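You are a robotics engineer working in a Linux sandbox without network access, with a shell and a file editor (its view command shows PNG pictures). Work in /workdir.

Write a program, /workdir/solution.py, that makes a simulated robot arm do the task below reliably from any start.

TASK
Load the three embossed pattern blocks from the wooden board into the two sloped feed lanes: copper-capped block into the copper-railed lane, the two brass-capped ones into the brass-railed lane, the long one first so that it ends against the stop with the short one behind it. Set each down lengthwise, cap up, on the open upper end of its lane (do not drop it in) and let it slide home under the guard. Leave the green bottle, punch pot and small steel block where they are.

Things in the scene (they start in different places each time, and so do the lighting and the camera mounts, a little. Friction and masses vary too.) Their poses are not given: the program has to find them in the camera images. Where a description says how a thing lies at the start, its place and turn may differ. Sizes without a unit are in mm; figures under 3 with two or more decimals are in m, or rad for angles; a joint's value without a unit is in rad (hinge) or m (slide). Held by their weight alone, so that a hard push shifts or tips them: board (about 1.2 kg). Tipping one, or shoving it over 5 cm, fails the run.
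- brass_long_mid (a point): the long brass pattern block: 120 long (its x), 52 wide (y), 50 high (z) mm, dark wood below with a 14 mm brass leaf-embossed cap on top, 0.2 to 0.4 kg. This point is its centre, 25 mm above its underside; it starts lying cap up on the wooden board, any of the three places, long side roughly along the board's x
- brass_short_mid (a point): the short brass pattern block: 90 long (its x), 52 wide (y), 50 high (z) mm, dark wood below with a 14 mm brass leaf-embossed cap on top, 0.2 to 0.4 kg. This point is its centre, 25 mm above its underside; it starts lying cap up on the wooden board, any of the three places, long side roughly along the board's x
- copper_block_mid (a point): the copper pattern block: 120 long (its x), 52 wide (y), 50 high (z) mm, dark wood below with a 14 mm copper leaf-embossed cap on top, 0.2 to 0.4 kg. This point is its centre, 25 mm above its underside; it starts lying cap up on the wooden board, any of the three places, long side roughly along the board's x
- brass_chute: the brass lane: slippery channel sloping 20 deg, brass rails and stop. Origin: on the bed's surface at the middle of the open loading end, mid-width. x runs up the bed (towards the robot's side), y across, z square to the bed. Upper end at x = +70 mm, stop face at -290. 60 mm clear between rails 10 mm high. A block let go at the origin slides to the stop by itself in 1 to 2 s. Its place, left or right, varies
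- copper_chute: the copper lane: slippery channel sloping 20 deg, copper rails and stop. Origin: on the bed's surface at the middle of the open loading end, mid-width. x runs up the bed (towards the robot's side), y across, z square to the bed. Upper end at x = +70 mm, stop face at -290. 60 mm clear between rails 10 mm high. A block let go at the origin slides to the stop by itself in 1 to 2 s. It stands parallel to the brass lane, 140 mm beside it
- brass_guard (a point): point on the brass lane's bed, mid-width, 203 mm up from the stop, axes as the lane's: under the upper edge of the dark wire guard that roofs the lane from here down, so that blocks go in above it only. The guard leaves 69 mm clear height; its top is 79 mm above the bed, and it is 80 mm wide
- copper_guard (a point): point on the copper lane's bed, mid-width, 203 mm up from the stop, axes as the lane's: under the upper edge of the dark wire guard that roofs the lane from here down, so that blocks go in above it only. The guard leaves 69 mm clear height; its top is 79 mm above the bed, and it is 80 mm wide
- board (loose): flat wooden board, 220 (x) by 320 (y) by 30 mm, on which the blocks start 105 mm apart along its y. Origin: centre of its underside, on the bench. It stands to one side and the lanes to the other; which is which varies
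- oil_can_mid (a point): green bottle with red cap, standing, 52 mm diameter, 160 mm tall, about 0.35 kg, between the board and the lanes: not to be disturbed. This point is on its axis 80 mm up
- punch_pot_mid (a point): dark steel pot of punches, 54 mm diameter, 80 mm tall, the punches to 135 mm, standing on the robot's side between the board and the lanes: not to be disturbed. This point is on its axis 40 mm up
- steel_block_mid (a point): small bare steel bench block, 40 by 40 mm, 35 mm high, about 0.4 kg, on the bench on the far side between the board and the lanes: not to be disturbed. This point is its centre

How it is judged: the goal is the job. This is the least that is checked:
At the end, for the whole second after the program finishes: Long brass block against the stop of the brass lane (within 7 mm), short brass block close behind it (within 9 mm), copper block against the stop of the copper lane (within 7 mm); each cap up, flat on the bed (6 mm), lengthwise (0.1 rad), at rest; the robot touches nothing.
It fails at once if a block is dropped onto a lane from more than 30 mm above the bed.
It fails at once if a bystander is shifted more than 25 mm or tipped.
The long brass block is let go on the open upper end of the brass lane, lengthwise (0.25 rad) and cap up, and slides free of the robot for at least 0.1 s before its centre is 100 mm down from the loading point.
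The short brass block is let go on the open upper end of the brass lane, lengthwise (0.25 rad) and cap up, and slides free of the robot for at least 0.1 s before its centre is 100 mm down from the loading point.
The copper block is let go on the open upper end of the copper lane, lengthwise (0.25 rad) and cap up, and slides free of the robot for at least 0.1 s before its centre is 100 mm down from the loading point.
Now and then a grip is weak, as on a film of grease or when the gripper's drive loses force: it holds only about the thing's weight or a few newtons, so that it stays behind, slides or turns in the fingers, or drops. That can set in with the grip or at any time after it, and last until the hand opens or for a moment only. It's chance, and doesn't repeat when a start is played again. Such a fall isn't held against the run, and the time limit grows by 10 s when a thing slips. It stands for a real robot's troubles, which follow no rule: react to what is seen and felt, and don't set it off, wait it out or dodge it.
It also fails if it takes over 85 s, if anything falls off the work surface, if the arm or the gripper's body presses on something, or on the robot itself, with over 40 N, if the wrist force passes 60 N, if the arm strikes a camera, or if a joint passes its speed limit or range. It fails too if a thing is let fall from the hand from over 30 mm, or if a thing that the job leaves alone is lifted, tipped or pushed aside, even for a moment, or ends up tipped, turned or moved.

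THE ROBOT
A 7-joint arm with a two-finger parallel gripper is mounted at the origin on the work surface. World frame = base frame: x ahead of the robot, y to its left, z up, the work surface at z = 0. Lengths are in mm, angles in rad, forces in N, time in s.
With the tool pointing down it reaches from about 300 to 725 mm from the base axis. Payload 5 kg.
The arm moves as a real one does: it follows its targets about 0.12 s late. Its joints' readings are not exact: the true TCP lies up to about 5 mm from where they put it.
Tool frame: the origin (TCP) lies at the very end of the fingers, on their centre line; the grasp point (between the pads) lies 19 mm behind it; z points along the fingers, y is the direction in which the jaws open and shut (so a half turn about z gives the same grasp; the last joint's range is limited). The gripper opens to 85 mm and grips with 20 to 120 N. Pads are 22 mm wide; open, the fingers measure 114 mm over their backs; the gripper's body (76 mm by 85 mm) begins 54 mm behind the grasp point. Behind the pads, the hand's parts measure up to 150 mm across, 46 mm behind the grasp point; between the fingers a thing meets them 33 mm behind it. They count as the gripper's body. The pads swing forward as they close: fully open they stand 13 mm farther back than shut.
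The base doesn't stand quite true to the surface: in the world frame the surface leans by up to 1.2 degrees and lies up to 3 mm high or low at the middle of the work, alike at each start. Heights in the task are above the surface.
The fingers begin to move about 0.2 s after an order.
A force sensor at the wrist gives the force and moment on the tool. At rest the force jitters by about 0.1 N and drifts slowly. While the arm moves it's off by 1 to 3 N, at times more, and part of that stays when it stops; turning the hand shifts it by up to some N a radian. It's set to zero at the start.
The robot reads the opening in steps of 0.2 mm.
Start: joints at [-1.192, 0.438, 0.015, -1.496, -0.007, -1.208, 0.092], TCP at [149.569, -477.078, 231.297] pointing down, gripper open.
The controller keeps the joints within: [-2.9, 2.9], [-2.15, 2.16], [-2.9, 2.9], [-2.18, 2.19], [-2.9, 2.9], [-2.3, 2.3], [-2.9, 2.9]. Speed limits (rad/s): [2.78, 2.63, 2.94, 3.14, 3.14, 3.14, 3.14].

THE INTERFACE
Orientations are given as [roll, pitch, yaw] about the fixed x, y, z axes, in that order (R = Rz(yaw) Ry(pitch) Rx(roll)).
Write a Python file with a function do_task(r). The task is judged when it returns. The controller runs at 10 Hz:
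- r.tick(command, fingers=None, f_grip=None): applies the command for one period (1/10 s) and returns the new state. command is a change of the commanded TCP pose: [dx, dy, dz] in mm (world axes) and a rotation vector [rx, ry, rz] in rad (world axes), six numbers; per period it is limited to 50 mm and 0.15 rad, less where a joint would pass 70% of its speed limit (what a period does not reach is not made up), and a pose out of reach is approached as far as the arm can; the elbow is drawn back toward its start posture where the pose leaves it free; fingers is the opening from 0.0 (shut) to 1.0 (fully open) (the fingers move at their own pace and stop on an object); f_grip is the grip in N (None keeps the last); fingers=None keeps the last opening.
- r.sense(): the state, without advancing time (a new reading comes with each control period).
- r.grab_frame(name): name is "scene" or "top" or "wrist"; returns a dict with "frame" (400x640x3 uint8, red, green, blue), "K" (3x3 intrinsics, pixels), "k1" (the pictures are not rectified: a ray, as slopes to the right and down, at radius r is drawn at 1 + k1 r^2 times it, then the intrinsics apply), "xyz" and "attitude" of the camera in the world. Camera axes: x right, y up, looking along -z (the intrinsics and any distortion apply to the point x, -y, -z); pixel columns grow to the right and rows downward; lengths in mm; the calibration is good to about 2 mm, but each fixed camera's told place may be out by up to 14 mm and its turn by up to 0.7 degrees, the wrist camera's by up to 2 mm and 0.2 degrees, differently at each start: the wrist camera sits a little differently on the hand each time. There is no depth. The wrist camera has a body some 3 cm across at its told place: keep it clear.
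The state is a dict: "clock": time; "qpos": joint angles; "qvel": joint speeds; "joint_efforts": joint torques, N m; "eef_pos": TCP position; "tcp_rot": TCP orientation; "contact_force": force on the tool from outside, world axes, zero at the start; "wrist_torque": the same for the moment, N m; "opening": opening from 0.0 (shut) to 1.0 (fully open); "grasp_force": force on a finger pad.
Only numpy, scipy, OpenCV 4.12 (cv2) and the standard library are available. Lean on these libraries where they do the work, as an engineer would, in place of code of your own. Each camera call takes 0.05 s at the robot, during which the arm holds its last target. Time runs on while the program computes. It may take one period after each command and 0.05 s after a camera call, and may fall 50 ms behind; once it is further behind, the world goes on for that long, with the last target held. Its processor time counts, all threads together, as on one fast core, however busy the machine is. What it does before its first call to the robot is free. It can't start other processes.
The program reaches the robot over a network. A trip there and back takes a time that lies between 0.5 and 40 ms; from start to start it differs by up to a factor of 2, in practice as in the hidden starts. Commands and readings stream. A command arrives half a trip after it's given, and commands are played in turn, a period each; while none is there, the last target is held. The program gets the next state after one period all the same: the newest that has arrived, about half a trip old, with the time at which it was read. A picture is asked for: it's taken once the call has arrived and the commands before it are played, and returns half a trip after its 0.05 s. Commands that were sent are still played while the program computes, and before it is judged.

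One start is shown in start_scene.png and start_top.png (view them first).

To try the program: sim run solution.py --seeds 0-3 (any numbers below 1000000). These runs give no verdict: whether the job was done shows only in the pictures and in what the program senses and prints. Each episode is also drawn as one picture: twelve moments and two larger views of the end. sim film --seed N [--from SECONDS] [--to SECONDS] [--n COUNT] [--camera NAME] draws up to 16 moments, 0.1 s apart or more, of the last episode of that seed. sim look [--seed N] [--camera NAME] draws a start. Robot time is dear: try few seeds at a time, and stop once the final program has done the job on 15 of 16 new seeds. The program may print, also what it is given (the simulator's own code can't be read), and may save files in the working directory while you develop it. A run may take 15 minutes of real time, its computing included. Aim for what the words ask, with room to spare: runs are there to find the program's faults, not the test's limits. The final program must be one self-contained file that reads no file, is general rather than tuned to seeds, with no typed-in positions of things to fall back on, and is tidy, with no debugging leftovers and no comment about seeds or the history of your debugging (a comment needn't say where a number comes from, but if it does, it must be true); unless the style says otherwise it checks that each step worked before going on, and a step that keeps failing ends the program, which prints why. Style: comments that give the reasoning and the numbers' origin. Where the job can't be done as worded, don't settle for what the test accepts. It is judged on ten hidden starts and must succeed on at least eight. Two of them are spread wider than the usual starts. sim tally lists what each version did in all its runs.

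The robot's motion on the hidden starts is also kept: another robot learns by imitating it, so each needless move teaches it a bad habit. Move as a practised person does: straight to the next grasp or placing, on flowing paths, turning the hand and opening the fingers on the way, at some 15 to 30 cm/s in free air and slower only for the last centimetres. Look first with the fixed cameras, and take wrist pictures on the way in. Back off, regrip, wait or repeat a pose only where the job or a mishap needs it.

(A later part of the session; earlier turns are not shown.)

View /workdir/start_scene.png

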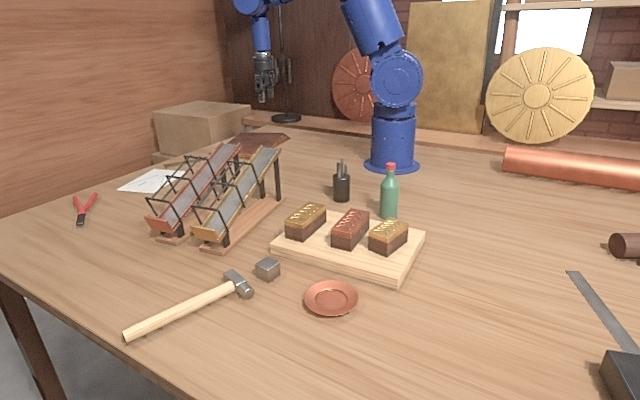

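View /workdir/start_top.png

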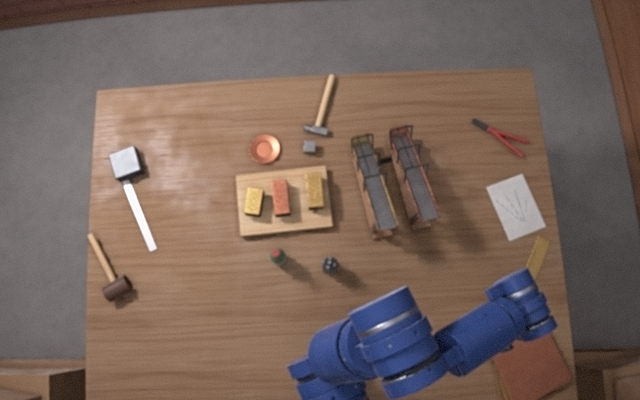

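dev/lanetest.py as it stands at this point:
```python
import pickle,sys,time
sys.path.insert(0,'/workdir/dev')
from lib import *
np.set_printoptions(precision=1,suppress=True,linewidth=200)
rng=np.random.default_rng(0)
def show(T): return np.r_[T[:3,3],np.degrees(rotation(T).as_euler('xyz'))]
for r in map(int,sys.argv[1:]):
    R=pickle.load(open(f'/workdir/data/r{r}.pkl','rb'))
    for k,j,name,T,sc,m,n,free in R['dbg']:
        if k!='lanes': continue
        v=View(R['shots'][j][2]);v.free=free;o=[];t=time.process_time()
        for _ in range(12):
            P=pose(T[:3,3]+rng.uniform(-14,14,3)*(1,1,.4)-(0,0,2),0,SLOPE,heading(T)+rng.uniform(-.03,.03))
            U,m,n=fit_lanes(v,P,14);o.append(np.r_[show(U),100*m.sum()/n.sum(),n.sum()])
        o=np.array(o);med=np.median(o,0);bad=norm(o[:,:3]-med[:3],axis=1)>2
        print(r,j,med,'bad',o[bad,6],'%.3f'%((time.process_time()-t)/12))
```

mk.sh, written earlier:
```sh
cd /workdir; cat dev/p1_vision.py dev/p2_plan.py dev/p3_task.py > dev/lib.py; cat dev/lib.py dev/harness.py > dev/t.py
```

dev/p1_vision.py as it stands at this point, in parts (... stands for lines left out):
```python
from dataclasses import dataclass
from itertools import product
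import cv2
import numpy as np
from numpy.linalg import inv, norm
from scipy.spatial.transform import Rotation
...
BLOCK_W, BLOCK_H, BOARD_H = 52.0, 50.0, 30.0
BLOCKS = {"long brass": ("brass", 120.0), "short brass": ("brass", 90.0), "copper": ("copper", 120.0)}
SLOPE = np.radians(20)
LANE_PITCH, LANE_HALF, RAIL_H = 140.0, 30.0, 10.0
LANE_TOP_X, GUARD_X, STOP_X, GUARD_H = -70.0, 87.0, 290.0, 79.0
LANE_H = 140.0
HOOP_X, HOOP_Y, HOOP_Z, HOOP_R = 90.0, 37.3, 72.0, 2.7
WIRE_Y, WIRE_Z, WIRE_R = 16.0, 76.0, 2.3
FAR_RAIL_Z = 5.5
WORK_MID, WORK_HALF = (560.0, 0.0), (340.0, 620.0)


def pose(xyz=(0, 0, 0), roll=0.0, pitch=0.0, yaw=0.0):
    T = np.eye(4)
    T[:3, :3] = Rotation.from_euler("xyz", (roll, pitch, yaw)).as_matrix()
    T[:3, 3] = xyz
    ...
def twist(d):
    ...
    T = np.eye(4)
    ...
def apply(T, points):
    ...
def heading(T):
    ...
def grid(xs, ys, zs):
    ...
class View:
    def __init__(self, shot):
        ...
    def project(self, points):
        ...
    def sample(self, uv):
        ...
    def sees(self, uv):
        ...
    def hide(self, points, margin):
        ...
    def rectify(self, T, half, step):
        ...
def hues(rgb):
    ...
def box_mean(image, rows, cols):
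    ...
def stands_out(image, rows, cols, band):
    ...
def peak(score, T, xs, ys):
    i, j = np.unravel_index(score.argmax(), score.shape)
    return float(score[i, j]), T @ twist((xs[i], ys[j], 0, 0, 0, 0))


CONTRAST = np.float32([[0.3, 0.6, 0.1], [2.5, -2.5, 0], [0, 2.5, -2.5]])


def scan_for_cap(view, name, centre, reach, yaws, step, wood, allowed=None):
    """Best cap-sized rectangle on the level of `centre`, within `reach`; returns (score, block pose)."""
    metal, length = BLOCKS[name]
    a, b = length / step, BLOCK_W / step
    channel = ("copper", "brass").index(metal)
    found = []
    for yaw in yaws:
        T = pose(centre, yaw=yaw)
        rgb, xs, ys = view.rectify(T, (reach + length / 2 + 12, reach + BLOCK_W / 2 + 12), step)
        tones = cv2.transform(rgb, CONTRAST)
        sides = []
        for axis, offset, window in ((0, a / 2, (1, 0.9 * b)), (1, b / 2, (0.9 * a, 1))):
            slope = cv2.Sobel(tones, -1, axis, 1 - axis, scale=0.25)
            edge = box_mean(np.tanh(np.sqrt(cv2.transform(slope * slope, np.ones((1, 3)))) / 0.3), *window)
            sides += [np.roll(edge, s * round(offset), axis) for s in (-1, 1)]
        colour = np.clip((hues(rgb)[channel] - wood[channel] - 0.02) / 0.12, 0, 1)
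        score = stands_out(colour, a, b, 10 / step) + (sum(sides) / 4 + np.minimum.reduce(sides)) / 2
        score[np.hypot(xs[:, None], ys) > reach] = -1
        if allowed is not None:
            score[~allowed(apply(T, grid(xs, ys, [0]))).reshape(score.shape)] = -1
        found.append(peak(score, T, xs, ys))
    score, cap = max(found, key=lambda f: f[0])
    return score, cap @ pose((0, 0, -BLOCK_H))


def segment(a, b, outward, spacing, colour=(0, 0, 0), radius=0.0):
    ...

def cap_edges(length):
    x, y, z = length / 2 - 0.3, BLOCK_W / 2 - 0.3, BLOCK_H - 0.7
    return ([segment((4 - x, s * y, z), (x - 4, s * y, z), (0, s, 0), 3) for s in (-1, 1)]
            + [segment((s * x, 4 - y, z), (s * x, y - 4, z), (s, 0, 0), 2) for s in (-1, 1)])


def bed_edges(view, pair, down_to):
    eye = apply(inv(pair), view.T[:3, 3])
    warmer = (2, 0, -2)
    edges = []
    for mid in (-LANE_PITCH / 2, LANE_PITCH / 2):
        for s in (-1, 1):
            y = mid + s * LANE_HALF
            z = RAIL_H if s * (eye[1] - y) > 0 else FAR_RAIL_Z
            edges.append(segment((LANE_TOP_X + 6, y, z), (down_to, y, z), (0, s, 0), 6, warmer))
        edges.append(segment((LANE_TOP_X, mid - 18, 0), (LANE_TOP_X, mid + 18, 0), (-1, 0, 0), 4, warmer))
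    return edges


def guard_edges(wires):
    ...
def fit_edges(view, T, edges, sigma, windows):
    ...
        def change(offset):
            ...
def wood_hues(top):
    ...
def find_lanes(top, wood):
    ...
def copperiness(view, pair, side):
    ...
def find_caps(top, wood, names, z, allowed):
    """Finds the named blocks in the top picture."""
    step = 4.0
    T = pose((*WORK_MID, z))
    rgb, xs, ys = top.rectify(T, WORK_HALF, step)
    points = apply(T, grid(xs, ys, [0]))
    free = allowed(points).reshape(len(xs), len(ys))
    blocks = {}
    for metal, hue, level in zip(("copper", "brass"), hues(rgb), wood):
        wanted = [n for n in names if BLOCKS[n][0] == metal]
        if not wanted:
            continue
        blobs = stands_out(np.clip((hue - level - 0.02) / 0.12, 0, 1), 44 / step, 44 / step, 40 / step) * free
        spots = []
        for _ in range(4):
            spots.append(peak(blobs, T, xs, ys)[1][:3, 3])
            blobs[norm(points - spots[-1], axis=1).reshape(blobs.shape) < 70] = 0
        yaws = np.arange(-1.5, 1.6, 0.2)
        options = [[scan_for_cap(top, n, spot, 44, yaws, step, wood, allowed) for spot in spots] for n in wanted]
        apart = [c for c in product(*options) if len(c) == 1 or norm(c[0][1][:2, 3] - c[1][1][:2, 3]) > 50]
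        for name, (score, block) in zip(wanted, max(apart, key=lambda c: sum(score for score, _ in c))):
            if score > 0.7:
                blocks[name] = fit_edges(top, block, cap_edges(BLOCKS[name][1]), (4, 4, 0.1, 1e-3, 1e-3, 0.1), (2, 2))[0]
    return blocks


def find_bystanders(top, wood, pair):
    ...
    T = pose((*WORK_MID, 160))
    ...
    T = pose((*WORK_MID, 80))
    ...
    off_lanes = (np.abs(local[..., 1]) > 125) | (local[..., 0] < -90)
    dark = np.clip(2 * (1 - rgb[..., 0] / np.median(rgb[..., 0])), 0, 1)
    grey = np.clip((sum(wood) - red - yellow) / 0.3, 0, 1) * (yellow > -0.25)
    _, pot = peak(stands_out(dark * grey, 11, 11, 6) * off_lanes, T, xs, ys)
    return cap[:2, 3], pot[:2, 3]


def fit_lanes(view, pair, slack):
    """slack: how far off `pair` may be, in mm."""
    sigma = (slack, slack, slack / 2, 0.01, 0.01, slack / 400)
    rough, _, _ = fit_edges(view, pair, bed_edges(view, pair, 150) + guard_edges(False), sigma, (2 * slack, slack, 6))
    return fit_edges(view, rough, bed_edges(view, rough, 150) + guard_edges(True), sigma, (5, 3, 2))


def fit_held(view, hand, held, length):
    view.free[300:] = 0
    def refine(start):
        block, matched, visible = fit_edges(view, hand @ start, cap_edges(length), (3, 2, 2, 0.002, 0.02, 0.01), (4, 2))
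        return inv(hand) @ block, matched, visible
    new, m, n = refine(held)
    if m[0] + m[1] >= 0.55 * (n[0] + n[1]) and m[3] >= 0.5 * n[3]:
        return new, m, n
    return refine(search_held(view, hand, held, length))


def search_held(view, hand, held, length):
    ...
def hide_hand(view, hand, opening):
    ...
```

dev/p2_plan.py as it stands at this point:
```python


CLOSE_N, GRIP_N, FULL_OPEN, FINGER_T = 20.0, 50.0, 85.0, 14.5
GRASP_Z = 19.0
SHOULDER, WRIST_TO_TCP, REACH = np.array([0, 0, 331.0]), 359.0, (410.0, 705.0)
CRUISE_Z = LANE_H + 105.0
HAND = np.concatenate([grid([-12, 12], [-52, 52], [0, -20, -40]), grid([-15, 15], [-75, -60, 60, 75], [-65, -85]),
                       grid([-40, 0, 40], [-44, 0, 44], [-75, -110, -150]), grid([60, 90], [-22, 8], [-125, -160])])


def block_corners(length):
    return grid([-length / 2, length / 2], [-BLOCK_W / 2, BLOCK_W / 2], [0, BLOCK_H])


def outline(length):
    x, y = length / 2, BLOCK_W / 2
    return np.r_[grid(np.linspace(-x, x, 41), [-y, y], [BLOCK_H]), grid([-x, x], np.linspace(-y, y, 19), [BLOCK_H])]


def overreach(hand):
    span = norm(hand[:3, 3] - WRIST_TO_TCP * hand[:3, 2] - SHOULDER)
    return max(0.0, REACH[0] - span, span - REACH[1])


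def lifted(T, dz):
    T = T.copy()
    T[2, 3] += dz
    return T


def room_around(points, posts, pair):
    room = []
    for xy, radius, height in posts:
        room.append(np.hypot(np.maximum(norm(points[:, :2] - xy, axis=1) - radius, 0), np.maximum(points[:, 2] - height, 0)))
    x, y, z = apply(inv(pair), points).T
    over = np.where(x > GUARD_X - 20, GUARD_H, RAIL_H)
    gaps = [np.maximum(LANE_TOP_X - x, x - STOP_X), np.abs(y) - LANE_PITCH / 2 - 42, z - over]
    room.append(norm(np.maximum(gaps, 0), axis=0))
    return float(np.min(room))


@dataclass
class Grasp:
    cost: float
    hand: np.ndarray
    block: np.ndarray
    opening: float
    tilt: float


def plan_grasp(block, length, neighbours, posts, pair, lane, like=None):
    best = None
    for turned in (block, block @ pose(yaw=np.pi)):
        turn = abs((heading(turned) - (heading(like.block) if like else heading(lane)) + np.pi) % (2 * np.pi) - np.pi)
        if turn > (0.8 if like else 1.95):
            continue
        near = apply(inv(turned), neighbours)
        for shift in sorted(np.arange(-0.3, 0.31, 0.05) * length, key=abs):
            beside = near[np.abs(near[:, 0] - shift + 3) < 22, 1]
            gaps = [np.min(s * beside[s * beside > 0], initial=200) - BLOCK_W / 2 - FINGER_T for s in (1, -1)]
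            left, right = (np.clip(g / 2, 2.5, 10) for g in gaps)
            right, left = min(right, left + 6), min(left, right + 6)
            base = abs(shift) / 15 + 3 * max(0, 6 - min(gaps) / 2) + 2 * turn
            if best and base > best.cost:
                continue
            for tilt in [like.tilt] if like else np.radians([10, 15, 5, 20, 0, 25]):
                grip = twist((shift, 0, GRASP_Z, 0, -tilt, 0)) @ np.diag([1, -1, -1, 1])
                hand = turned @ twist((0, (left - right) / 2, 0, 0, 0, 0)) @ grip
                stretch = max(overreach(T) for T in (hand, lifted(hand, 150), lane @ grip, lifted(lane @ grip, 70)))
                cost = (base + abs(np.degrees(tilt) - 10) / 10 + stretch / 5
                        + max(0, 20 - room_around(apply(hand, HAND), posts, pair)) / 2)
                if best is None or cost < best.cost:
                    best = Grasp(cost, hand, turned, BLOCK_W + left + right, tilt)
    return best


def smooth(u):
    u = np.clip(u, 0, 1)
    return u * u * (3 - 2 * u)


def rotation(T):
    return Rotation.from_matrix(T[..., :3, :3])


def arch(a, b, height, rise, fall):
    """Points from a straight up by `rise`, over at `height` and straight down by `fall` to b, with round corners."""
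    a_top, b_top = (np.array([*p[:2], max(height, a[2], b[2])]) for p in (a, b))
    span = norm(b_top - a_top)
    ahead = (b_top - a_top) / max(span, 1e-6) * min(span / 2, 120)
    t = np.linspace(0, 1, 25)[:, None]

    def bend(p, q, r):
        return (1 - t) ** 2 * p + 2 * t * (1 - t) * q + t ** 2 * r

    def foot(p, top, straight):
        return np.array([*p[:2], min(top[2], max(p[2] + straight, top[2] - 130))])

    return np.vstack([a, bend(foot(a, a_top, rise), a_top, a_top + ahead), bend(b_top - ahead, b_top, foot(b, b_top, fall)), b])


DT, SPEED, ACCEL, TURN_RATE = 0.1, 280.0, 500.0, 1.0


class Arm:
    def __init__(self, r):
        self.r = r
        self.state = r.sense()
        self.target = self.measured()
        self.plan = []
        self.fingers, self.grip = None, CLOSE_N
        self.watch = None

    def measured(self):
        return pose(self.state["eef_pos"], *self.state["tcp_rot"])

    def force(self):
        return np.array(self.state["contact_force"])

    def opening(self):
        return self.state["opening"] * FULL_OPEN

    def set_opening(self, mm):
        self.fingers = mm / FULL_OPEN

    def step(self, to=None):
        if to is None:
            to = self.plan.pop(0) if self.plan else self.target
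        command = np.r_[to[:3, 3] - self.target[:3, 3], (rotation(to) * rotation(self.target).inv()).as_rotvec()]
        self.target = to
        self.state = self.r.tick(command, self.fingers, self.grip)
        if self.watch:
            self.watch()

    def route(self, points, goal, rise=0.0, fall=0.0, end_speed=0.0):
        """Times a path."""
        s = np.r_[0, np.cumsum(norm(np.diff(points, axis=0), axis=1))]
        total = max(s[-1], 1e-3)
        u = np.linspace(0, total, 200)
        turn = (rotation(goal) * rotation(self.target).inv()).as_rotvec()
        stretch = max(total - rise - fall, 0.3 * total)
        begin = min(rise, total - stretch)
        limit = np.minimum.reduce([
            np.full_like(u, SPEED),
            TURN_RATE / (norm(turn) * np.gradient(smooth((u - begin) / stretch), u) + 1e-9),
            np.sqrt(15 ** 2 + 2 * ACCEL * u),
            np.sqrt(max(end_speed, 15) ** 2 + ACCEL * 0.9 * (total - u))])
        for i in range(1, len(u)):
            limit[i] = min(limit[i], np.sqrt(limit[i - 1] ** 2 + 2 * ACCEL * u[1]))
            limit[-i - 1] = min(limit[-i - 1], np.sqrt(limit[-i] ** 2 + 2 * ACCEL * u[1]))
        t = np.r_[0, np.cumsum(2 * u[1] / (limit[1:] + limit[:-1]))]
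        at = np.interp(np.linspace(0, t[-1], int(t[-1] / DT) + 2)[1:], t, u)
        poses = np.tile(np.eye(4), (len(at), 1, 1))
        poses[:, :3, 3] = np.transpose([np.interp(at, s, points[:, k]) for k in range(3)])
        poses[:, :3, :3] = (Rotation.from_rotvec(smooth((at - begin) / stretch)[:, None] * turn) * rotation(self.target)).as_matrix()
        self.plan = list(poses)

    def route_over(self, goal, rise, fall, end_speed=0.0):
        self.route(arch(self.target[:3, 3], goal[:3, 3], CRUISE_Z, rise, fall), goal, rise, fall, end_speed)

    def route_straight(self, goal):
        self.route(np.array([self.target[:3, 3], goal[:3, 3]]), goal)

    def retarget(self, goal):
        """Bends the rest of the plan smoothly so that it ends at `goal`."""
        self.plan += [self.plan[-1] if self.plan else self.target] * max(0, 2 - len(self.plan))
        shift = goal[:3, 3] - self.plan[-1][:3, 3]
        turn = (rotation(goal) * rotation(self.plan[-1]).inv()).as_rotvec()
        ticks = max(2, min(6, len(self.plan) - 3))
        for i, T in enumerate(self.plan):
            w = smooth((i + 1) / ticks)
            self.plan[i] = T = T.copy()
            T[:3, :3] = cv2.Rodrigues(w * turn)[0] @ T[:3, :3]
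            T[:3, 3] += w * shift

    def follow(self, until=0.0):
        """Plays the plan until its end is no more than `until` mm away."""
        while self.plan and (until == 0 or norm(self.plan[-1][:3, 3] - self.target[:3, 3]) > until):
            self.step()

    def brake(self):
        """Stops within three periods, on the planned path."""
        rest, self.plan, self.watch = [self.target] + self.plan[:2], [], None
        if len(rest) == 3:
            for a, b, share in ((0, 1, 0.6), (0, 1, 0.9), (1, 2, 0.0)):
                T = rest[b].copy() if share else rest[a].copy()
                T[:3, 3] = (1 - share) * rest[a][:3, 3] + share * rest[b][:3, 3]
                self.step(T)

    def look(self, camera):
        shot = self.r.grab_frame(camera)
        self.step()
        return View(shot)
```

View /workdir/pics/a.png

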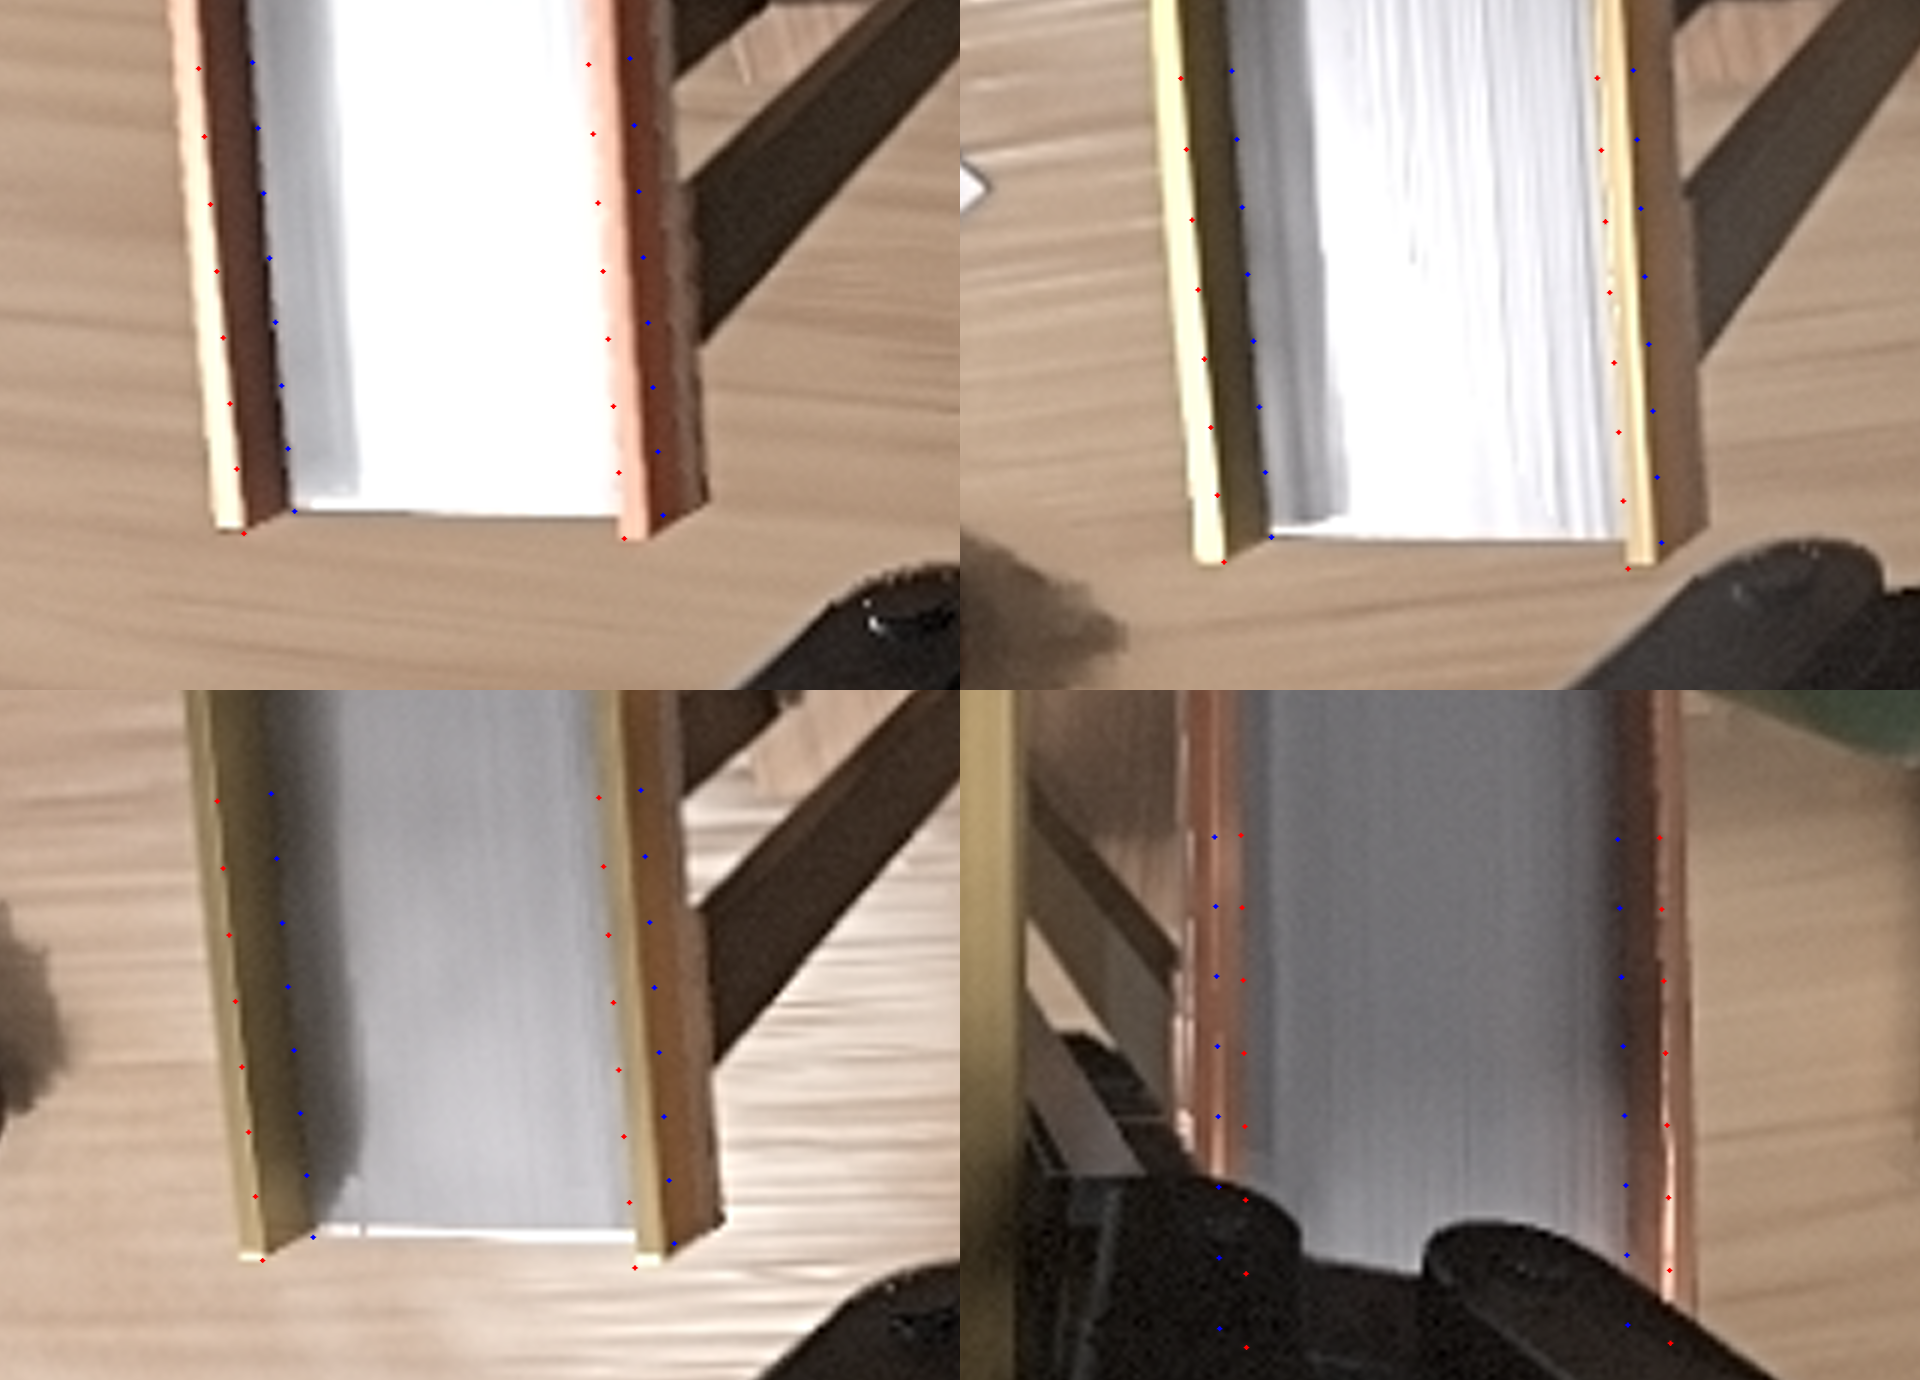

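```bash
cd /workdir; python3 - <<'E'
s=open('dev/p1_vision.py').read()
s=s.replace("\nFAR_RAIL_Z = 5.5","")
s=s.replace("def bed_edges(view, pair, down_to):","def bed_edges(view, pair, down_to, steepest=np.inf):")
s=s.replace('''            z = RAIL_H if s * (eye[1] - y) > 0 else FAR_RAIL_Z
            edges.append(segment((LANE_TOP_X + 6, y, z), (down_to, y, z), (0, s, 0), 6, warmer))
''','''            face = s * (y - eye[1]) / eye[2]
            z = RAIL_H if face < 0 else RAIL_H / 2
            if face < steepest:
                edges.append(segment((LANE_TOP_X + 6, y, z), (down_to, y, z), (0, s, 0), 6, warmer))
''')
a=s.index('def fit_lanes(');b=s.index('def fit_held(')
s=s[:a]+'''def fit_lanes(view, pair, slack):
    """slack: how far off `pair` may be, in mm."""
    sigma = (slack, slack, slack / 2, slack / 1000, slack / 1000, slack / 400)
    rough, _, _ = fit_edges(view, pair, bed_edges(view, pair, 130) + guard_edges(False), sigma, (2 * slack, slack, 6))
    return fit_edges(view, rough, bed_edges(view, rough, 130, 0.25) + guard_edges(True), sigma, (6, 3, 2))


'''+s[b:]
open('dev/p1_vision.py','w').write(s)
E
sh dev/mk.sh; OMP_NUM_THREADS=1 python3 dev/lanetest.py 0 1 2 3 4 5
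```

```text
0 5 [526.2 282.1 146.1   1.1  19.7  -7.7  82.4 142. ] bad [] 0.040
0 6 [526.6 282.5 145.2   1.2  19.7  -7.8  77.4 160. ] bad [] 0.023
0 10 [526.4 282.3 146.4   1.6  20.2  -7.5  85.8 173. ] bad [] 0.023
0 11 [526.9 283.  144.8   1.2  20.1  -7.8  86.  161. ] bad [] 0.024
0 15 [526.9 282.7 145.2   1.3  19.8  -7.7  86.7 188. ] bad [] 0.024
0 16 [527.2 282.5 143.7   1.2  19.9  -7.8  82.7 162. ] bad [] 0.023
1 5 [ 497.2 -241.8  140.7    1.1   19.3    2.4   86.6  183. ] bad [] 0.036
1 6 [ 496.1 -242.6  141.2    1.    19.3    2.4   88.6  136. ] bad [] 0.036
1 10 [ 497.1 -242.   141.     1.1   19.3    2.5   92.3  183. ] bad [] 0.037
1 11 [ 496.1 -242.8  141.3    1.    19.3    2.4   89.4  132. ] bad [] 0.034
1 15 [ 497.2 -243.3  136.2   -0.4   20.6    2.    56.3  152. ] bad [53.6 56.3 55.9 56.3] 0.025
1 16 [ 497.3 -241.7  140.6    0.9   19.3    2.4   83.6  140. ] bad [] 0.025
2 5 [482.1 314.9 148.9   1.1  19.8  -1.6  87.7 175. ] bad [] 0.026
2 6 [482.4 315.1 147.8   1.3  19.9  -1.5  88.6 114. ] bad [] 0.026
2 10 [482.7 315.1 147.5   1.3  19.7  -1.5  90.8 131. ] bad [] 0.025
2 14 [482.5 312.8 151.7  -0.9  19.7  -2.4  59.  146. ] bad [56.1 58.1] 0.025
3 5 [ 372.3 -278.   140.     1.    19.3   -4.8   88.9  180. ] bad [] 0.026
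3 6 [ 371.  -278.9  140.2    0.6   19.4   -4.9   90.5  137. ] bad [] 0.026
3 10 [ 370.9 -279.   140.3    0.6   19.5   -4.9   90.8  141. ] bad [] 0.025
3 14 [ 372.6 -277.8  139.6    0.8   19.4   -4.9   81.8  170. ] bad [] 0.026
4 5 [453.3 128.1 145.7   1.1  19.8   6.8  81.1 148. ] bad [] 0.026
4 6 [453.4 129.  144.9   1.1  19.7   6.7  90.1 116. ] bad [] 0.025
4 10 [453.6 127.7 144.6   0.7  19.4   6.6  86.7 147. ] bad [] 0.025
4 14 [453.9 128.  144.5   0.8  19.3   6.6  81.4 145. ] bad [] 0.025
5 5 [ 370.3 -292.1  137.3    0.8   19.4   -3.9   84.1  145. ] bad [68.2] 0.033
5 6 [ 370.  -292.9  138.1    0.7   19.4   -3.9   92.   113. ] bad [] 0.024
5 15 [ 370.  -293.5  138.3    0.7   19.3   -3.8   76.6  177. ] bad [] 0.025
5 16 [ 368.9 -294.4  138.     0.6   19.7   -3.9   83.9  124. ] bad [] 0.025
5 20 [ 369.9 -293.5  138.2    0.6   19.3   -3.8   76.7  189. ] bad [] 0.026
5 21 [ 368.7 -294.5  137.9    0.9   19.6   -3.8   89.9  124. ] bad [] 0.024
```

```bash
cd /workdir; python3 - <<'E'
s=open('dev/p1_vision.py').read()
s=s.replace('def scan_for_cap(view, name, centre, reach, yaws, step, wood, allowed=None):','def scan_for_cap(view, name, around, reach, yaws, step, wood, allowed=None):')
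s=s.replace("        T = pose(centre, yaw=yaw)\n","        T = around @ pose((0, 0, BLOCK_H), yaw=yaw)\n")
s=s.replace("scan_for_cap(top, n, spot, 44,","scan_for_cap(top, n, pose(spot - (0, 0, BLOCK_H)), 44,")
s+='''

def clear_run(view, lane):
    """How far down the lane's bed is seen to be bare."""
    xs = np.arange(LANE_TOP_X + 6, STOP_X, 2.0)
    uv = view.project(apply(lane, grid(xs, [-10, -5, 0, 5, 10], [0]))).reshape(len(xs), -1, 2)
    seen = view.sees(uv).all(1)
    covered = seen & (np.median(sum(hues(view.sample(uv))), axis=1) > 0.27)
    starts = np.flatnonzero(np.convolve(covered, np.ones(5), "valid") == 5)
    return (xs[starts[0]], True) if len(starts) else (xs[seen].max(initial=LANE_TOP_X), False)
'''
open('dev/p1_vision.py','w').write(s)
s=open('dev/p2_plan.py').read()
s=s.replace("20.0, 50.0, 85.0","20.0, 40.0, 85.0")
open('dev/p2_plan.py','w').write(s)
E
cat > dev/p3_task.py <<'E'


HOVER = 14.0


class Failed(Exception):
    pass


class Mishap(Exception):
    pass


class Job:
    def __init__(self, r):
        self.arm = Arm(r)
        top = View(r.grab_frame("top"))
        self.mount = inv(self.arm.measured()) @ View(r.grab_frame("wrist")).T
        self.wood = wood_hues(top)
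        score, self.pair, _, _ = find_lanes(top, self.wood)
        self.copper_side = np.sign(copperiness(top, self.pair, 1) - copperiness(top, self.pair, -1))
        self.blocks = find_caps(top, self.wood, list(BLOCKS), BOARD_H + BLOCK_H, lambda p: np.ones(len(p), bool))
        self.bottle, self.pot = find_bystanders(top, self.wood, self.pair)
        self.top_error = None
        self.lanes_measured = False
        self.loaded = []
        self.held = None
        self.slipped = False

    def lane(self, name):
        side = self.copper_side * (1 if BLOCKS[name][0] == "copper" else -1)
        return self.pair @ pose((0, side * LANE_PITCH / 2, 0))

    def tail(self, name):
        """Where the upper end of the named block lies once it is home."""
        return STOP_X - BLOCKS[name][1] - (BLOCKS["long brass"][1] if name == "short brass" else 0)

    def upright(self, xyz, yaw):
        bench = self.pair @ pose(pitch=-SLOPE)
        bench[:3, 3] = xyz
        return bench @ pose(yaw=yaw - heading(bench))

    def grasp_for(self, name, like=None):
        others = [apply(T, outline(BLOCKS[n][1])) for n, T in self.blocks.items() if n != name]
        posts = [(self.bottle, 26, 125), (self.bottle, 14, 160), (self.pot, 27, 135)]
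        return plan_grasp(self.blocks[name], BLOCKS[name][1], np.vstack(others + [np.zeros((0, 3))]), posts, self.pair, self.lane(name), like)

    def wrist_view(self, hide=True):
        view = self.arm.look("wrist")
        hand = view.T @ inv(self.mount)
        if hide:
            hide_hand(view, hand, self.arm.opening())
        return view, hand

    def measure_block(self, view, name, reach):
        score, block = scan_for_cap(view, name, self.blocks[name], reach, np.arange(-2, 3) * 0.06, 2.0, self.wood)
        block, m, n = fit_edges(view, block, cap_edges(BLOCKS[name][1]), (5, 5, 3, .002, .002, .05), (5, 2))
        good = m.sum() > 0.5 * n.sum() and m[:2].sum() > 25 and m[2:].sum() > 10
        DBG('block', view, name, block, score + 100 * (not good), m, n)
        if good:
            self.blocks[name] = block
        return good

    def next_block(self):
        ready = [n for n in self.blocks if n != "short brass" or "long brass" not in self.blocks]
        return min(ready, key=lambda n: self.grasp_for(n).cost, default=None)

    def pick(self, name, grasp):
        arm = self.arm
        arm.follow(200)
        arm.set_opening(grasp.opening)
        view, _ = self.wrist_view()
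        guess = self.blocks[name][:2, 3].copy()
        if self.measure_block(view, name, 44 if self.top_error is None else 16) and self.top_error is None:
            self.top_error = shift = self.blocks[name][:2, 3] - guess
            for T in [self.pair] + [T for n, T in self.blocks.items() if n != name]:
                T[:2, 3] += shift
            self.bottle, self.pot = self.bottle + shift, self.pot + shift
        arm.retarget(self.grasp_for(name, grasp).hand)
        arm.step()
        for other in self.blocks:
            if other != name:
                self.measure_block(view, other, 8)
        arm.follow(95)
        if not self.measure_block(self.wrist_view()[0], name, 8):
            raise Mishap("it is not where it was seen")
        grasp = self.grasp_for(name, grasp)
        arm.retarget(grasp.hand)
        arm.set_opening(grasp.opening)
        arm.follow()
        print(name, 'grasp', round(grasp.cost, 1), round(grasp.opening), round(np.degrees(grasp.tilt)))
        arm.set_opening(0)
        for _ in range(15):
            before = arm.opening()
            arm.step()
            if arm.opening() < BLOCK_W + 2 and (arm.state["grasp_force"] > 0.5 * CLOSE_N or before - arm.opening() < 0.5):
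                break
        if abs(arm.opening() - BLOCK_W) > 4:
            raise Mishap("the fingers did not close on it")
        arm.grip = GRIP_N
        in_block = inv(grasp.block) @ grasp.hand
        in_block[1, 3] = 0
        self.held, self.slipped = inv(in_block), False

    def check_grip(self):
        if self.arm.opening() < BLOCK_W - 6:
            raise Mishap("it slipped out of the fingers")

    def measure_held(self, view, hand, name):
        held, m, n = fit_held(view, hand, self.held, BLOCKS[name][1])
        d = inv(self.held) @ held
        print('   held', d[:3, 3].round(1), np.degrees(rotation(d).as_euler('xyz')).round(1), m, n)
        DBG('held', view, name, held, 0, m, n)
        if m.sum() > 0.5 * n.sum():
            self.slipped |= norm(d[:3, 3]) > 5 or rotation(d).magnitude() > 0.05
            self.held = held

    def measure_lanes(self, view, hand, name):
        hide_hand(view, hand, BLOCK_W)
        view.hide(apply(hand @ self.held, block_corners(BLOCKS[name][1])), 5)
        for home in self.loaded:
            length = BLOCKS[home][1]
            view.hide(apply(self.lane(home), block_corners(length) + (self.tail(home) + length / 2, 0, 0)), 3)
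        starts = [(0, 0, 0)] if self.lanes_measured else [(0, 0, 0), (0, 12, 0), (0, -12, 0), (16, 0, 0), (-16, 0, 0)]
        for start in starts:
            pair, m, n = fit_lanes(view, self.pair @ pose(start), 5 if self.lanes_measured else 14)
            good = m.sum() > max(50, 0.72 * n.sum())
            DBG('lanes', view, '', pair, 100 * (not good), m.sum(), n.sum())
            if good:
                self.pair = pair
                if not self.lanes_measured:
                    self.blocks = {n: self.upright(T[:3, 3], heading(T)) for n, T in self.blocks.items()}
                self.lanes_measured = True
                return True
        return False

    def placing(self, name, gap):
        return lifted(self.lane(name) @ inv(self.held), gap)

    def aim(self, name):
        view, hand = self.wrist_view(hide=False)
        self.measure_held(view, hand, name)
        good = self.measure_lanes(view, hand, name)
        self.arm.retarget(self.placing(name, HOVER))
        return good

    def carry(self, name):
        arm = self.arm
        arm.watch = self.check_grip
        arm.route_over(self.placing(name, HOVER), 50, 20, 22)
        while arm.plan and arm.target[2, 3] < CRUISE_Z - 45:
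            arm.step()
        self.measure_held(*self.wrist_view(hide=False), name)
        arm.retarget(self.placing(name, HOVER))
        if not self.lanes_measured:
            arm.follow(150)
            self.aim(name)
        arm.follow(62)
        if not self.aim(name) and not self.lanes_measured:
            raise Failed("the lanes cannot be made out in the wrist camera")

    def set_down(self, name):
        arm = self.arm
        arm.grip = CLOSE_N
        arm.follow(4)
        forces = [arm.force()]
        arm.follow()
        gap = HOVER
        while gap > -9:
            forces.append(arm.force())
            gap -= DT * np.clip(5 + 2.2 * gap, 7, 18)
            arm.step(self.placing(name, gap))
            push = (arm.force() - np.median(forces, 0))
            at = (inv(self.lane(name)) @ arm.measured() @ self.held)[:3, 3]
            if 9 < at[2] < 11: print('   at rail', at.round(1))
            if push[2] > 3:
                break
        print('   touch', round(gap,1), at.round(1), push.round(1))
        arm.watch = None
        arm.set_opening(72)
        arm.step(self.placing(name, at[2] / np.cos(SLOPE) + 0.8))
        for _ in range(15):
            arm.step()
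            if arm.opening() > BLOCK_W + 4:
                break
        del self.blocks[name]
        self.loaded.append(name)

    def check_gone(self, name):
        for _ in range(9):
            self.arm.step()
        view, _ = self.wrist_view()
        run = clear_run(view, self.lane(name))
        print('   run', run)

    def recover(self, name):
        arm = self.arm
        arm.brake()
        print("LOST", name, arm.state['clock'], arm.measured()[:3, 3].round())
        arm.grip = CLOSE_N
        arm.set_opening(72)
        if arm.target[2, 3] < 170:
            arm.route_straight(lifted(arm.target, 170 - arm.target[2, 3]))
            arm.follow()
        for _ in range(3):
            arm.step()
        view, hand = self.wrist_view()
        arm.look("top"), arm.look("scene")
        found = [scan_for_cap(view, name, self.upright((*hand[:2, 3], z), 0), 130, np.arange(-1.5, 1.6, 0.1), 3.0, self.wood) for z in (-3, 27)]
        print([f[0] for f in found])
        score, block = max(found, key=lambda f: f[0])
        if score < 0.9:
            raise Failed("not found")
        self.blocks[name] = block

    def run(self):
        arm, last = self.arm, None
        while self.blocks:
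            name = self.next_block()
            grasp = self.grasp_for(name)
            arm.route_over(grasp.hand, 35, 70)
            try:
                if last:
                    self.check_gone(last)
                    last = None
                self.pick(name, grasp)
                self.carry(name)
                self.set_down(name)
                last = name
            except Mishap as why:
                print(why)
                self.recover(name)
        clear = pose((*arm.target[:2, 3], CRUISE_Z), np.pi, -np.radians(10), heading(self.pair))
        arm.route(np.array([arm.target[:3, 3], clear[:3, 3]]), clear, rise=25)
        arm.follow()
        for _ in range(5):
            view, _ = self.wrist_view()
            print(round(arm.state['clock'], 1), [(n, self.tail(n), clear_run(view, self.lane(n))) for n in ("copper", "short brass")])
            arm.step()


def do_task(r):
    Job(r).run()
E
sh dev/mk.sh; sim run dev/t.py --seeds 9-16 > dev/o1.txt; grep -vE '^ +(block|lanes|held)' dev/o1.txt; grep -E ' 10[0-9](\.[0-9]+)? (\[|[0-9])' dev/o1.txt
```

```text
seed 9: ran (32.1 s, 0.12 s of it while the program computed)
  peaks (forces smoothed over 0.04 s; joint_speed as a share of its limit): {'wrist_N': 14.71, 'joint_speed': 0.31}
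  printed:
    long brass grasp 0.0 72 10
       at rail [-3.7 -2.1  9.6]
       touch -3.8 [ 1.  -0.6 -1.9] [0.8 0.3 5.2]
       run (np.float64(174.0), True)
    short brass grasp 0.0 72 10
       at rail [-3.1 -0.3  9.7]
       touch -3.8 [ 1.2 -0.6 -1.6] [2.1 0.6 9. ]
       run (np.float64(94.0), True)
    copper grasp 0.0 72 10
       at rail [-3.1 -0.3  9.7]
       touch -5.2 [ 1.3 -0.5 -3. ] [0.9 0.6 6.6]
    29.6 [('copper', 170.0, (np.float64(174.0), True)), ('short brass', 80.0, (np.float64(100.0), True))]
    29.8 [('copper', 170.0, (np.float64(174.0), True)), ('short brass', 80.0, (np.float64(100.0), True))]
    30.1 [('copper', 170.0, (np.float64(174.0), True)), ('short brass', 80.0, (np.float64(100.0), True))]
    30.4 [('copper', 170.0, (np.float64(174.0), True)), ('short brass', 80.0, (np.float64(100.0), True))]
    30.7 [('copper', 170.0, (np.float64(174.0), True)), ('short brass', 80.0, (np.float64(100.0), True))]
    REC 9
seed 10: ran (29.82 s, 0.12 s of it while the program computed)
  peaks (forces smoothed over 0.04 s; joint_speed as a share of its limit): {'wrist_N': 31.36, 'joint_speed': 0.4}
  printed:
    long brass grasp 0.1 72 10
       at rail [-3.2  0.3  9.8]
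       touch -4.5 [ 1.1 -0.4 -2.6] [ 1.4 -0.2  5.7]
       run (np.float64(158.0), False)
    short brass grasp 0.0 72 10
       at rail [-3.1  0.1  9.8]
       touch -5.2 [ 1.6 -0.4 -3.1] [ 2.5 -0.5 11.5]
       run (np.float64(94.0), True)
    copper grasp 2.6 72 0
       at rail [-3.2  0.1  9.9]
       touch -2.4 [ 0.5 -0.4 -0.6] [ 1.1 -0.1  7.1]
    27.2 [('copper', 170.0, (np.float64(176.0), True)), ('short brass', 80.0, (np.float64(96.0), True))]
    27.5 [('copper', 170.0, (np.float64(176.0), True)), ('short brass', 80.0, (np.float64(96.0), True))]
    27.8 [('copper', 170.0, (np.float64(176.0), True)), ('short brass', 80.0, (np.float64(96.0), True))]
    28.1 [('copper', 170.0, (np.float64(176.0), True)), ('short brass', 80.0, (np.float64(96.0), True))]
    28.4 [('copper', 170.0, (np.float64(176.0), True)), ('short brass', 80.0, (np.float64(96.0), True))]
    REC 8
seed 11: ran (8.45 s, 0.09 s of it while the program computed)
  peaks (forces smoothed over 0.04 s; joint_speed as a share of its limit): {'wrist_N': 7.36, 'joint_speed': 0.23}
  printed:
    long brass grasp 0.0 68 10
    Traceback (most recent call last):
      File "/workdir/dev/t.py", line 800, in do_task
        try: _do(_R(r))
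             ~~~^^^^^^^
      File "/workdir/dev/t.py", line 784, in do_task
        Job(r).run()
        ~~~~~~~~~~^^
      File "/workdir/dev/t.py", line 768, in run
        self.carry(name)
        ~~~~~~~~~~^^^^^^
      File "/workdir/dev/t.py", line 701, in carry
        raise Failed("the lanes cannot be made out in the wrist camera")
    program.Failed: the lanes cannot be made out in the wrist camera
    
    REC 6
seed 12: ran (31.94 s, 0.18 s of it while the program computed)
  peaks (forces smoothed over 0.04 s; joint_speed as a share of its limit): {'wrist_N': 18.18, 'joint_speed': 0.37}
  printed:
    copper grasp 0.0 72 10
       at rail [-3.   1.6  9.6]
       touch -3.8 [ 1.1 -1.6 -1.7] [1.3 0.3 5.1]
       run (np.float64(166.0), False)
    long brass grasp 0.0 72 10
       at rail [-3.1 -0.2  9.7]
       touch -3.1 [ 0.8 -0.5 -1.3] [ 0.6 -0.1  4.9]
       run (np.float64(144.0), False)
    short brass grasp 0.0 72 10
       at rail [-3.1 -0.   9.7]
       touch -3.1 [ 1.  -0.6 -1.1] [ 1.  -0.2  6.9]
    29.4 [('copper', 170.0, (np.float64(204.0), True)), ('short brass', 80.0, (np.float64(98.0), True))]
    29.7 [('copper', 170.0, (np.float64(204.0), True)), ('short brass', 80.0, (np.float64(98.0), True))]
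    30.0 [('copper', 170.0, (np.float64(204.0), True)), ('short brass', 80.0, (np.float64(98.0), True))]
    30.2 [('copper', 170.0, (np.float64(204.0), True)), ('short brass', 80.0, (np.float64(98.0), True))]
    30.5 [('copper', 170.0, (np.float64(204.0), True)), ('short brass', 80.0, (np.float64(100.0), True))]
    REC 7
seed 13: ran (30.92 s, 0.06 s of it while the program computed)
  peaks (forces smoothed over 0.04 s; joint_speed as a share of its limit): {'wrist_N': 11.59, 'joint_speed': 0.32}
  printed:
    copper grasp 0.0 72 10
       at rail [-2.7 -0.   9.7]
       touch -3.1 [ 0.8 -0.6 -1.4] [0.9 0.  3.7]
       run (np.float64(182.0), False)
    long brass grasp 0.0 72 10
       at rail [-2.2  0.7  9.7]
       touch -3.1 [ 0.3 -1.  -1.5] [0.5 0.2 4. ]
       run (np.float64(194.0), False)
    short brass grasp 0.0 72 10
       at rail [-4.4 -1.9  9.5]
       touch -3.1 [ 0.7 -0.5 -1.4] [1.2 0.6 5.7]
    28.4 [('copper', 170.0, (np.float64(202.0), True)), ('short brass', 80.0, (np.float64(98.0), True))]
    28.7 [('copper', 170.0, (np.float64(200.0), True)), ('short brass', 80.0, (np.float64(98.0), True))]
    29.0 [('copper', 170.0, (np.float64(200.0), True)), ('short brass', 80.0, (np.float64(98.0), True))]
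    29.2 [('copper', 170.0, (np.float64(200.0), True)), ('short brass', 80.0, (np.float64(98.0), True))]
    29.5 [('copper', 170.0, (np.float64(200.0), True)), ('short brass', 80.0, (np.float64(98.0), True))]
    REC 10
seed 14: ran (34.63 s, 0.12 s of it while the program computed)
  peaks (forces smoothed over 0.04 s; joint_speed as a share of its limit): {'wrist_N': 11.05, 'joint_speed': 0.29}
  printed:
    long brass grasp 0.0 72 10
       at rail [-3.1 -0.4  9.7]
       touch -3.8 [ 0.7 -1.1 -1.8] [1.6 0.4 7.2]
       run (np.float64(176.0), False)
    short brass grasp 0.0 71 10
       at rail [-3.1 -0.2  9.7]
       touch -3.1 [ 0.6 -0.4 -1.4] [0.9 0.3 3.6]
       run (np.float64(90.0), True)
    copper grasp 0.0 72 10
       at rail [-3.8 -1.3  9.7]
       touch -4.5 [ 1.2 -0.6 -2.7] [ 1.  -0.1  4. ]
    32.1 [('copper', 170.0, (np.float64(204.0), True)), ('short brass', 80.0, (np.float64(100.0), True))]
    32.4 [('copper', 170.0, (np.float64(204.0), True)), ('short brass', 80.0, (np.float64(100.0), True))]
    32.6 [('copper', 170.0, (np.float64(206.0), True)), ('short brass', 80.0, (np.float64(100.0), True))]
    32.9 [('copper', 170.0, (np.float64(206.0), True)), ('short brass', 80.0, (np.float64(100.0), True))]
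    33.2 [('copper', 170.0, (np.float64(206.0), True)), ('short brass', 80.0, (np.float64(100.0), True))]
    REC 12
seed 15: ran (8.46 s, 0.19 s of it while the program computed)
  peaks (forces smoothed over 0.04 s; joint_speed as a share of its limit): {'wrist_N': 6.91, 'joint_speed': 0.23}
  printed:
    long brass grasp 0.0 72 10
    Traceback (most recent call last):
      File "/workdir/dev/t.py", line 800, in do_task
        try: _do(_R(r))
             ~~~^^^^^^^
      File "/workdir/dev/t.py", line 784, in do_task
        Job(r).run()
        ~~~~~~~~~~^^
      File "/workdir/dev/t.py", line 768, in run
        self.carry(name)
        ~~~~~~~~~~^^^^^^
      File "/workdir/dev/t.py", line 701, in carry
        raise Failed("the lanes cannot be made out in the wrist camera")
    program.Failed: the lanes cannot be made out in the wrist camera
    
    REC 11
seed 16: ran (32.3 s, 0.16 s of it while the program computed)
  peaks (forces smoothed over 0.04 s; joint_speed as a share of its limit): {'wrist_N': 10.27, 'joint_speed': 0.32}
  printed:
    long brass grasp 0.0 72 10
       at rail [-3.3 -0.4  9.8]
       touch -3.1 [ 0.7 -0.7 -1.2] [1.  0.5 6. ]
       run (np.float64(172.0), True)
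    copper grasp 0.0 72 10
       at rail [-3.3 -1.1  9.6]
       touch -5.2 [ 1.4 -0.8 -3.3] [0.9 0.4 5.1]
       run (np.float64(170.0), True)
    short brass grasp 1.5 72 10
       at rail [-2.6  0.3  9.9]
       touch -3.8 [ 1.1 -0.6 -1.8] [0.8 0.3 5.4]
    29.8 [('copper', 170.0, (np.float64(172.0), True)), ('short brass', 80.0, (np.float64(84.0), True))]
    30.1 [('copper', 170.0, (np.float64(172.0), True)), ('short brass', 80.0, (np.float64(90.0), True))]
    30.3 [('copper', 170.0, (np.float64(172.0), True)), ('short brass', 80.0, (np.float64(90.0), True))]
    30.6 [('copper', 170.0, (np.float64(172.0), True)), ('short brass', 80.0, (np.float64(92.0), True))]
    30.9 [('copper', 170.0, (np.float64(172.0), True)), ('short brass', 80.0, (np.float64(92.0), True))]
    REC 13
seed 9 drawn, picture: /workdir/pics/film_56_9.png
seed 10 drawn, picture: /workdir/pics/film_56_10.png
seed 11 drawn, picture: /workdir/pics/film_56_11.png
seed 12 drawn, picture: /workdir/pics/film_56_12.png
seed 13 drawn, picture: /workdir/pics/film_56_13.png
seed 14 drawn, picture: /workdir/pics/film_56_14.png
seed 15 drawn, picture: /workdir/pics/film_56_15.png
seed 16 drawn, picture: /workdir/pics/film_56_16.png
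8 run
       lanes  [ 518.7 -201.3  139.6] [ 0.9 19.4  6.3] 100 102 145
       lanes  [ 518.7 -201.3  139.7] [ 1.  19.4  6.3] 100 104 145
       lanes  [ 518.7 -201.3  139.7] [ 1.  19.4  6.3] 100 101 145
       lanes  [ 518.5 -202.5  138.2] [ 0.3 19.7  6.1] 100 90 145
       lanes  [ 518.7 -201.3  139.7] [ 1.  19.4  6.3] 100 100 145
       lanes  [ 518.3 -201.5  140.5] [ 0.6 19.2  6.3] 0 101 118
       lanes  [528.4 186.2 144.2] [ 1.4 19.6 -6.4] 0 103 117
       lanes  [528.1 185.3 145.1] [ 1.3 19.5 -6.4] 100 70 109
       lanes  [493.5 244.4 146.1] [ 1.5 20.2 -8.8] 100 119 171
       lanes  [493.4 244.4 146.1] [ 1.5 20.3 -8.8] 100 120 171
       lanes  [493.5 244.4 146.2] [ 1.5 20.2 -8.9] 100 122 171
       lanes  [514.1 241.8 137.4] [ 1.6 20.  -9. ] 100 75 184
       lanes  [493.4 244.4 146.2] [ 1.5 20.3 -8.9] 100 119 171
       lanes  [493.9 244.  143.2] [ 1.3 20.  -8.9] 100 109 157
       lanes  [494.1 244.1 143.2] [ 1.1 19.8 -9. ] 100 102 157
       lanes  [494.  244.1 143.2] [ 1.1 19.8 -9. ] 100 104 157
       lanes  [494.  244.  143.2] [ 1.2 19.8 -9. ] 100 105 157
       lanes  [494.  244.1 143.2] [ 1.1 19.8 -9. ] 100 105 157
       lanes  [ 552.  -110.1  142.7] [ 1.4 19.6 -5.9] 0 101 120
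       lanes  [ 430.2 -250.8  140.4] [ 0.9 19.4 -4.3] 0 107 127
       lanes  [ 430.2 -251.3  140.8] [ 0.9 19.3 -4.2] 100 111 157
       lanes  [ 474.8 -220.8  133.6] [-0.3 20.1  8. ] 100 114 180
       lanes  [ 475.7 -217.5  140.5] [ 1.  19.4  8.2] 100 77 107
       lanes  [428.2 229.  150.8] [-0.2 20.1 -8.5] 100 52 126
       lanes  [427.8 228.6 151.4] [ 0.1 20.2 -8.3] 100 54 127
       lanes  [428.2 228.7 151.3] [-0.  20.2 -8.4] 100 46 126
       lanes  [450.4 226.6 140.7] [ 0.1 20.  -9. ] 100 31 148
       lanes  [428.2 229.  151. ] [-0.4 20.1 -8.6] 100 50 126
       lanes  [427.7 229.6 145.7] [ 0.7 20.1 -8.6] 100 79 138
       lanes  [427.7 229.6 146. ] [ 0.5 20.1 -8.5] 100 71 138
       lanes  [427.7 229.6 146. ] [ 0.5 20.1 -8.6] 100 69 138
       lanes  [446.6 227.4 139.3] [ 0.3 20.2 -8.9] 100 36 114
       lanes  [427.8 229.4 145.7] [ 0.6 20.1 -8.5] 100 72 138
       lanes  [ 407.9 -244.4  141.1] [ 1.  19.6 -2.5] 0 101 117
```

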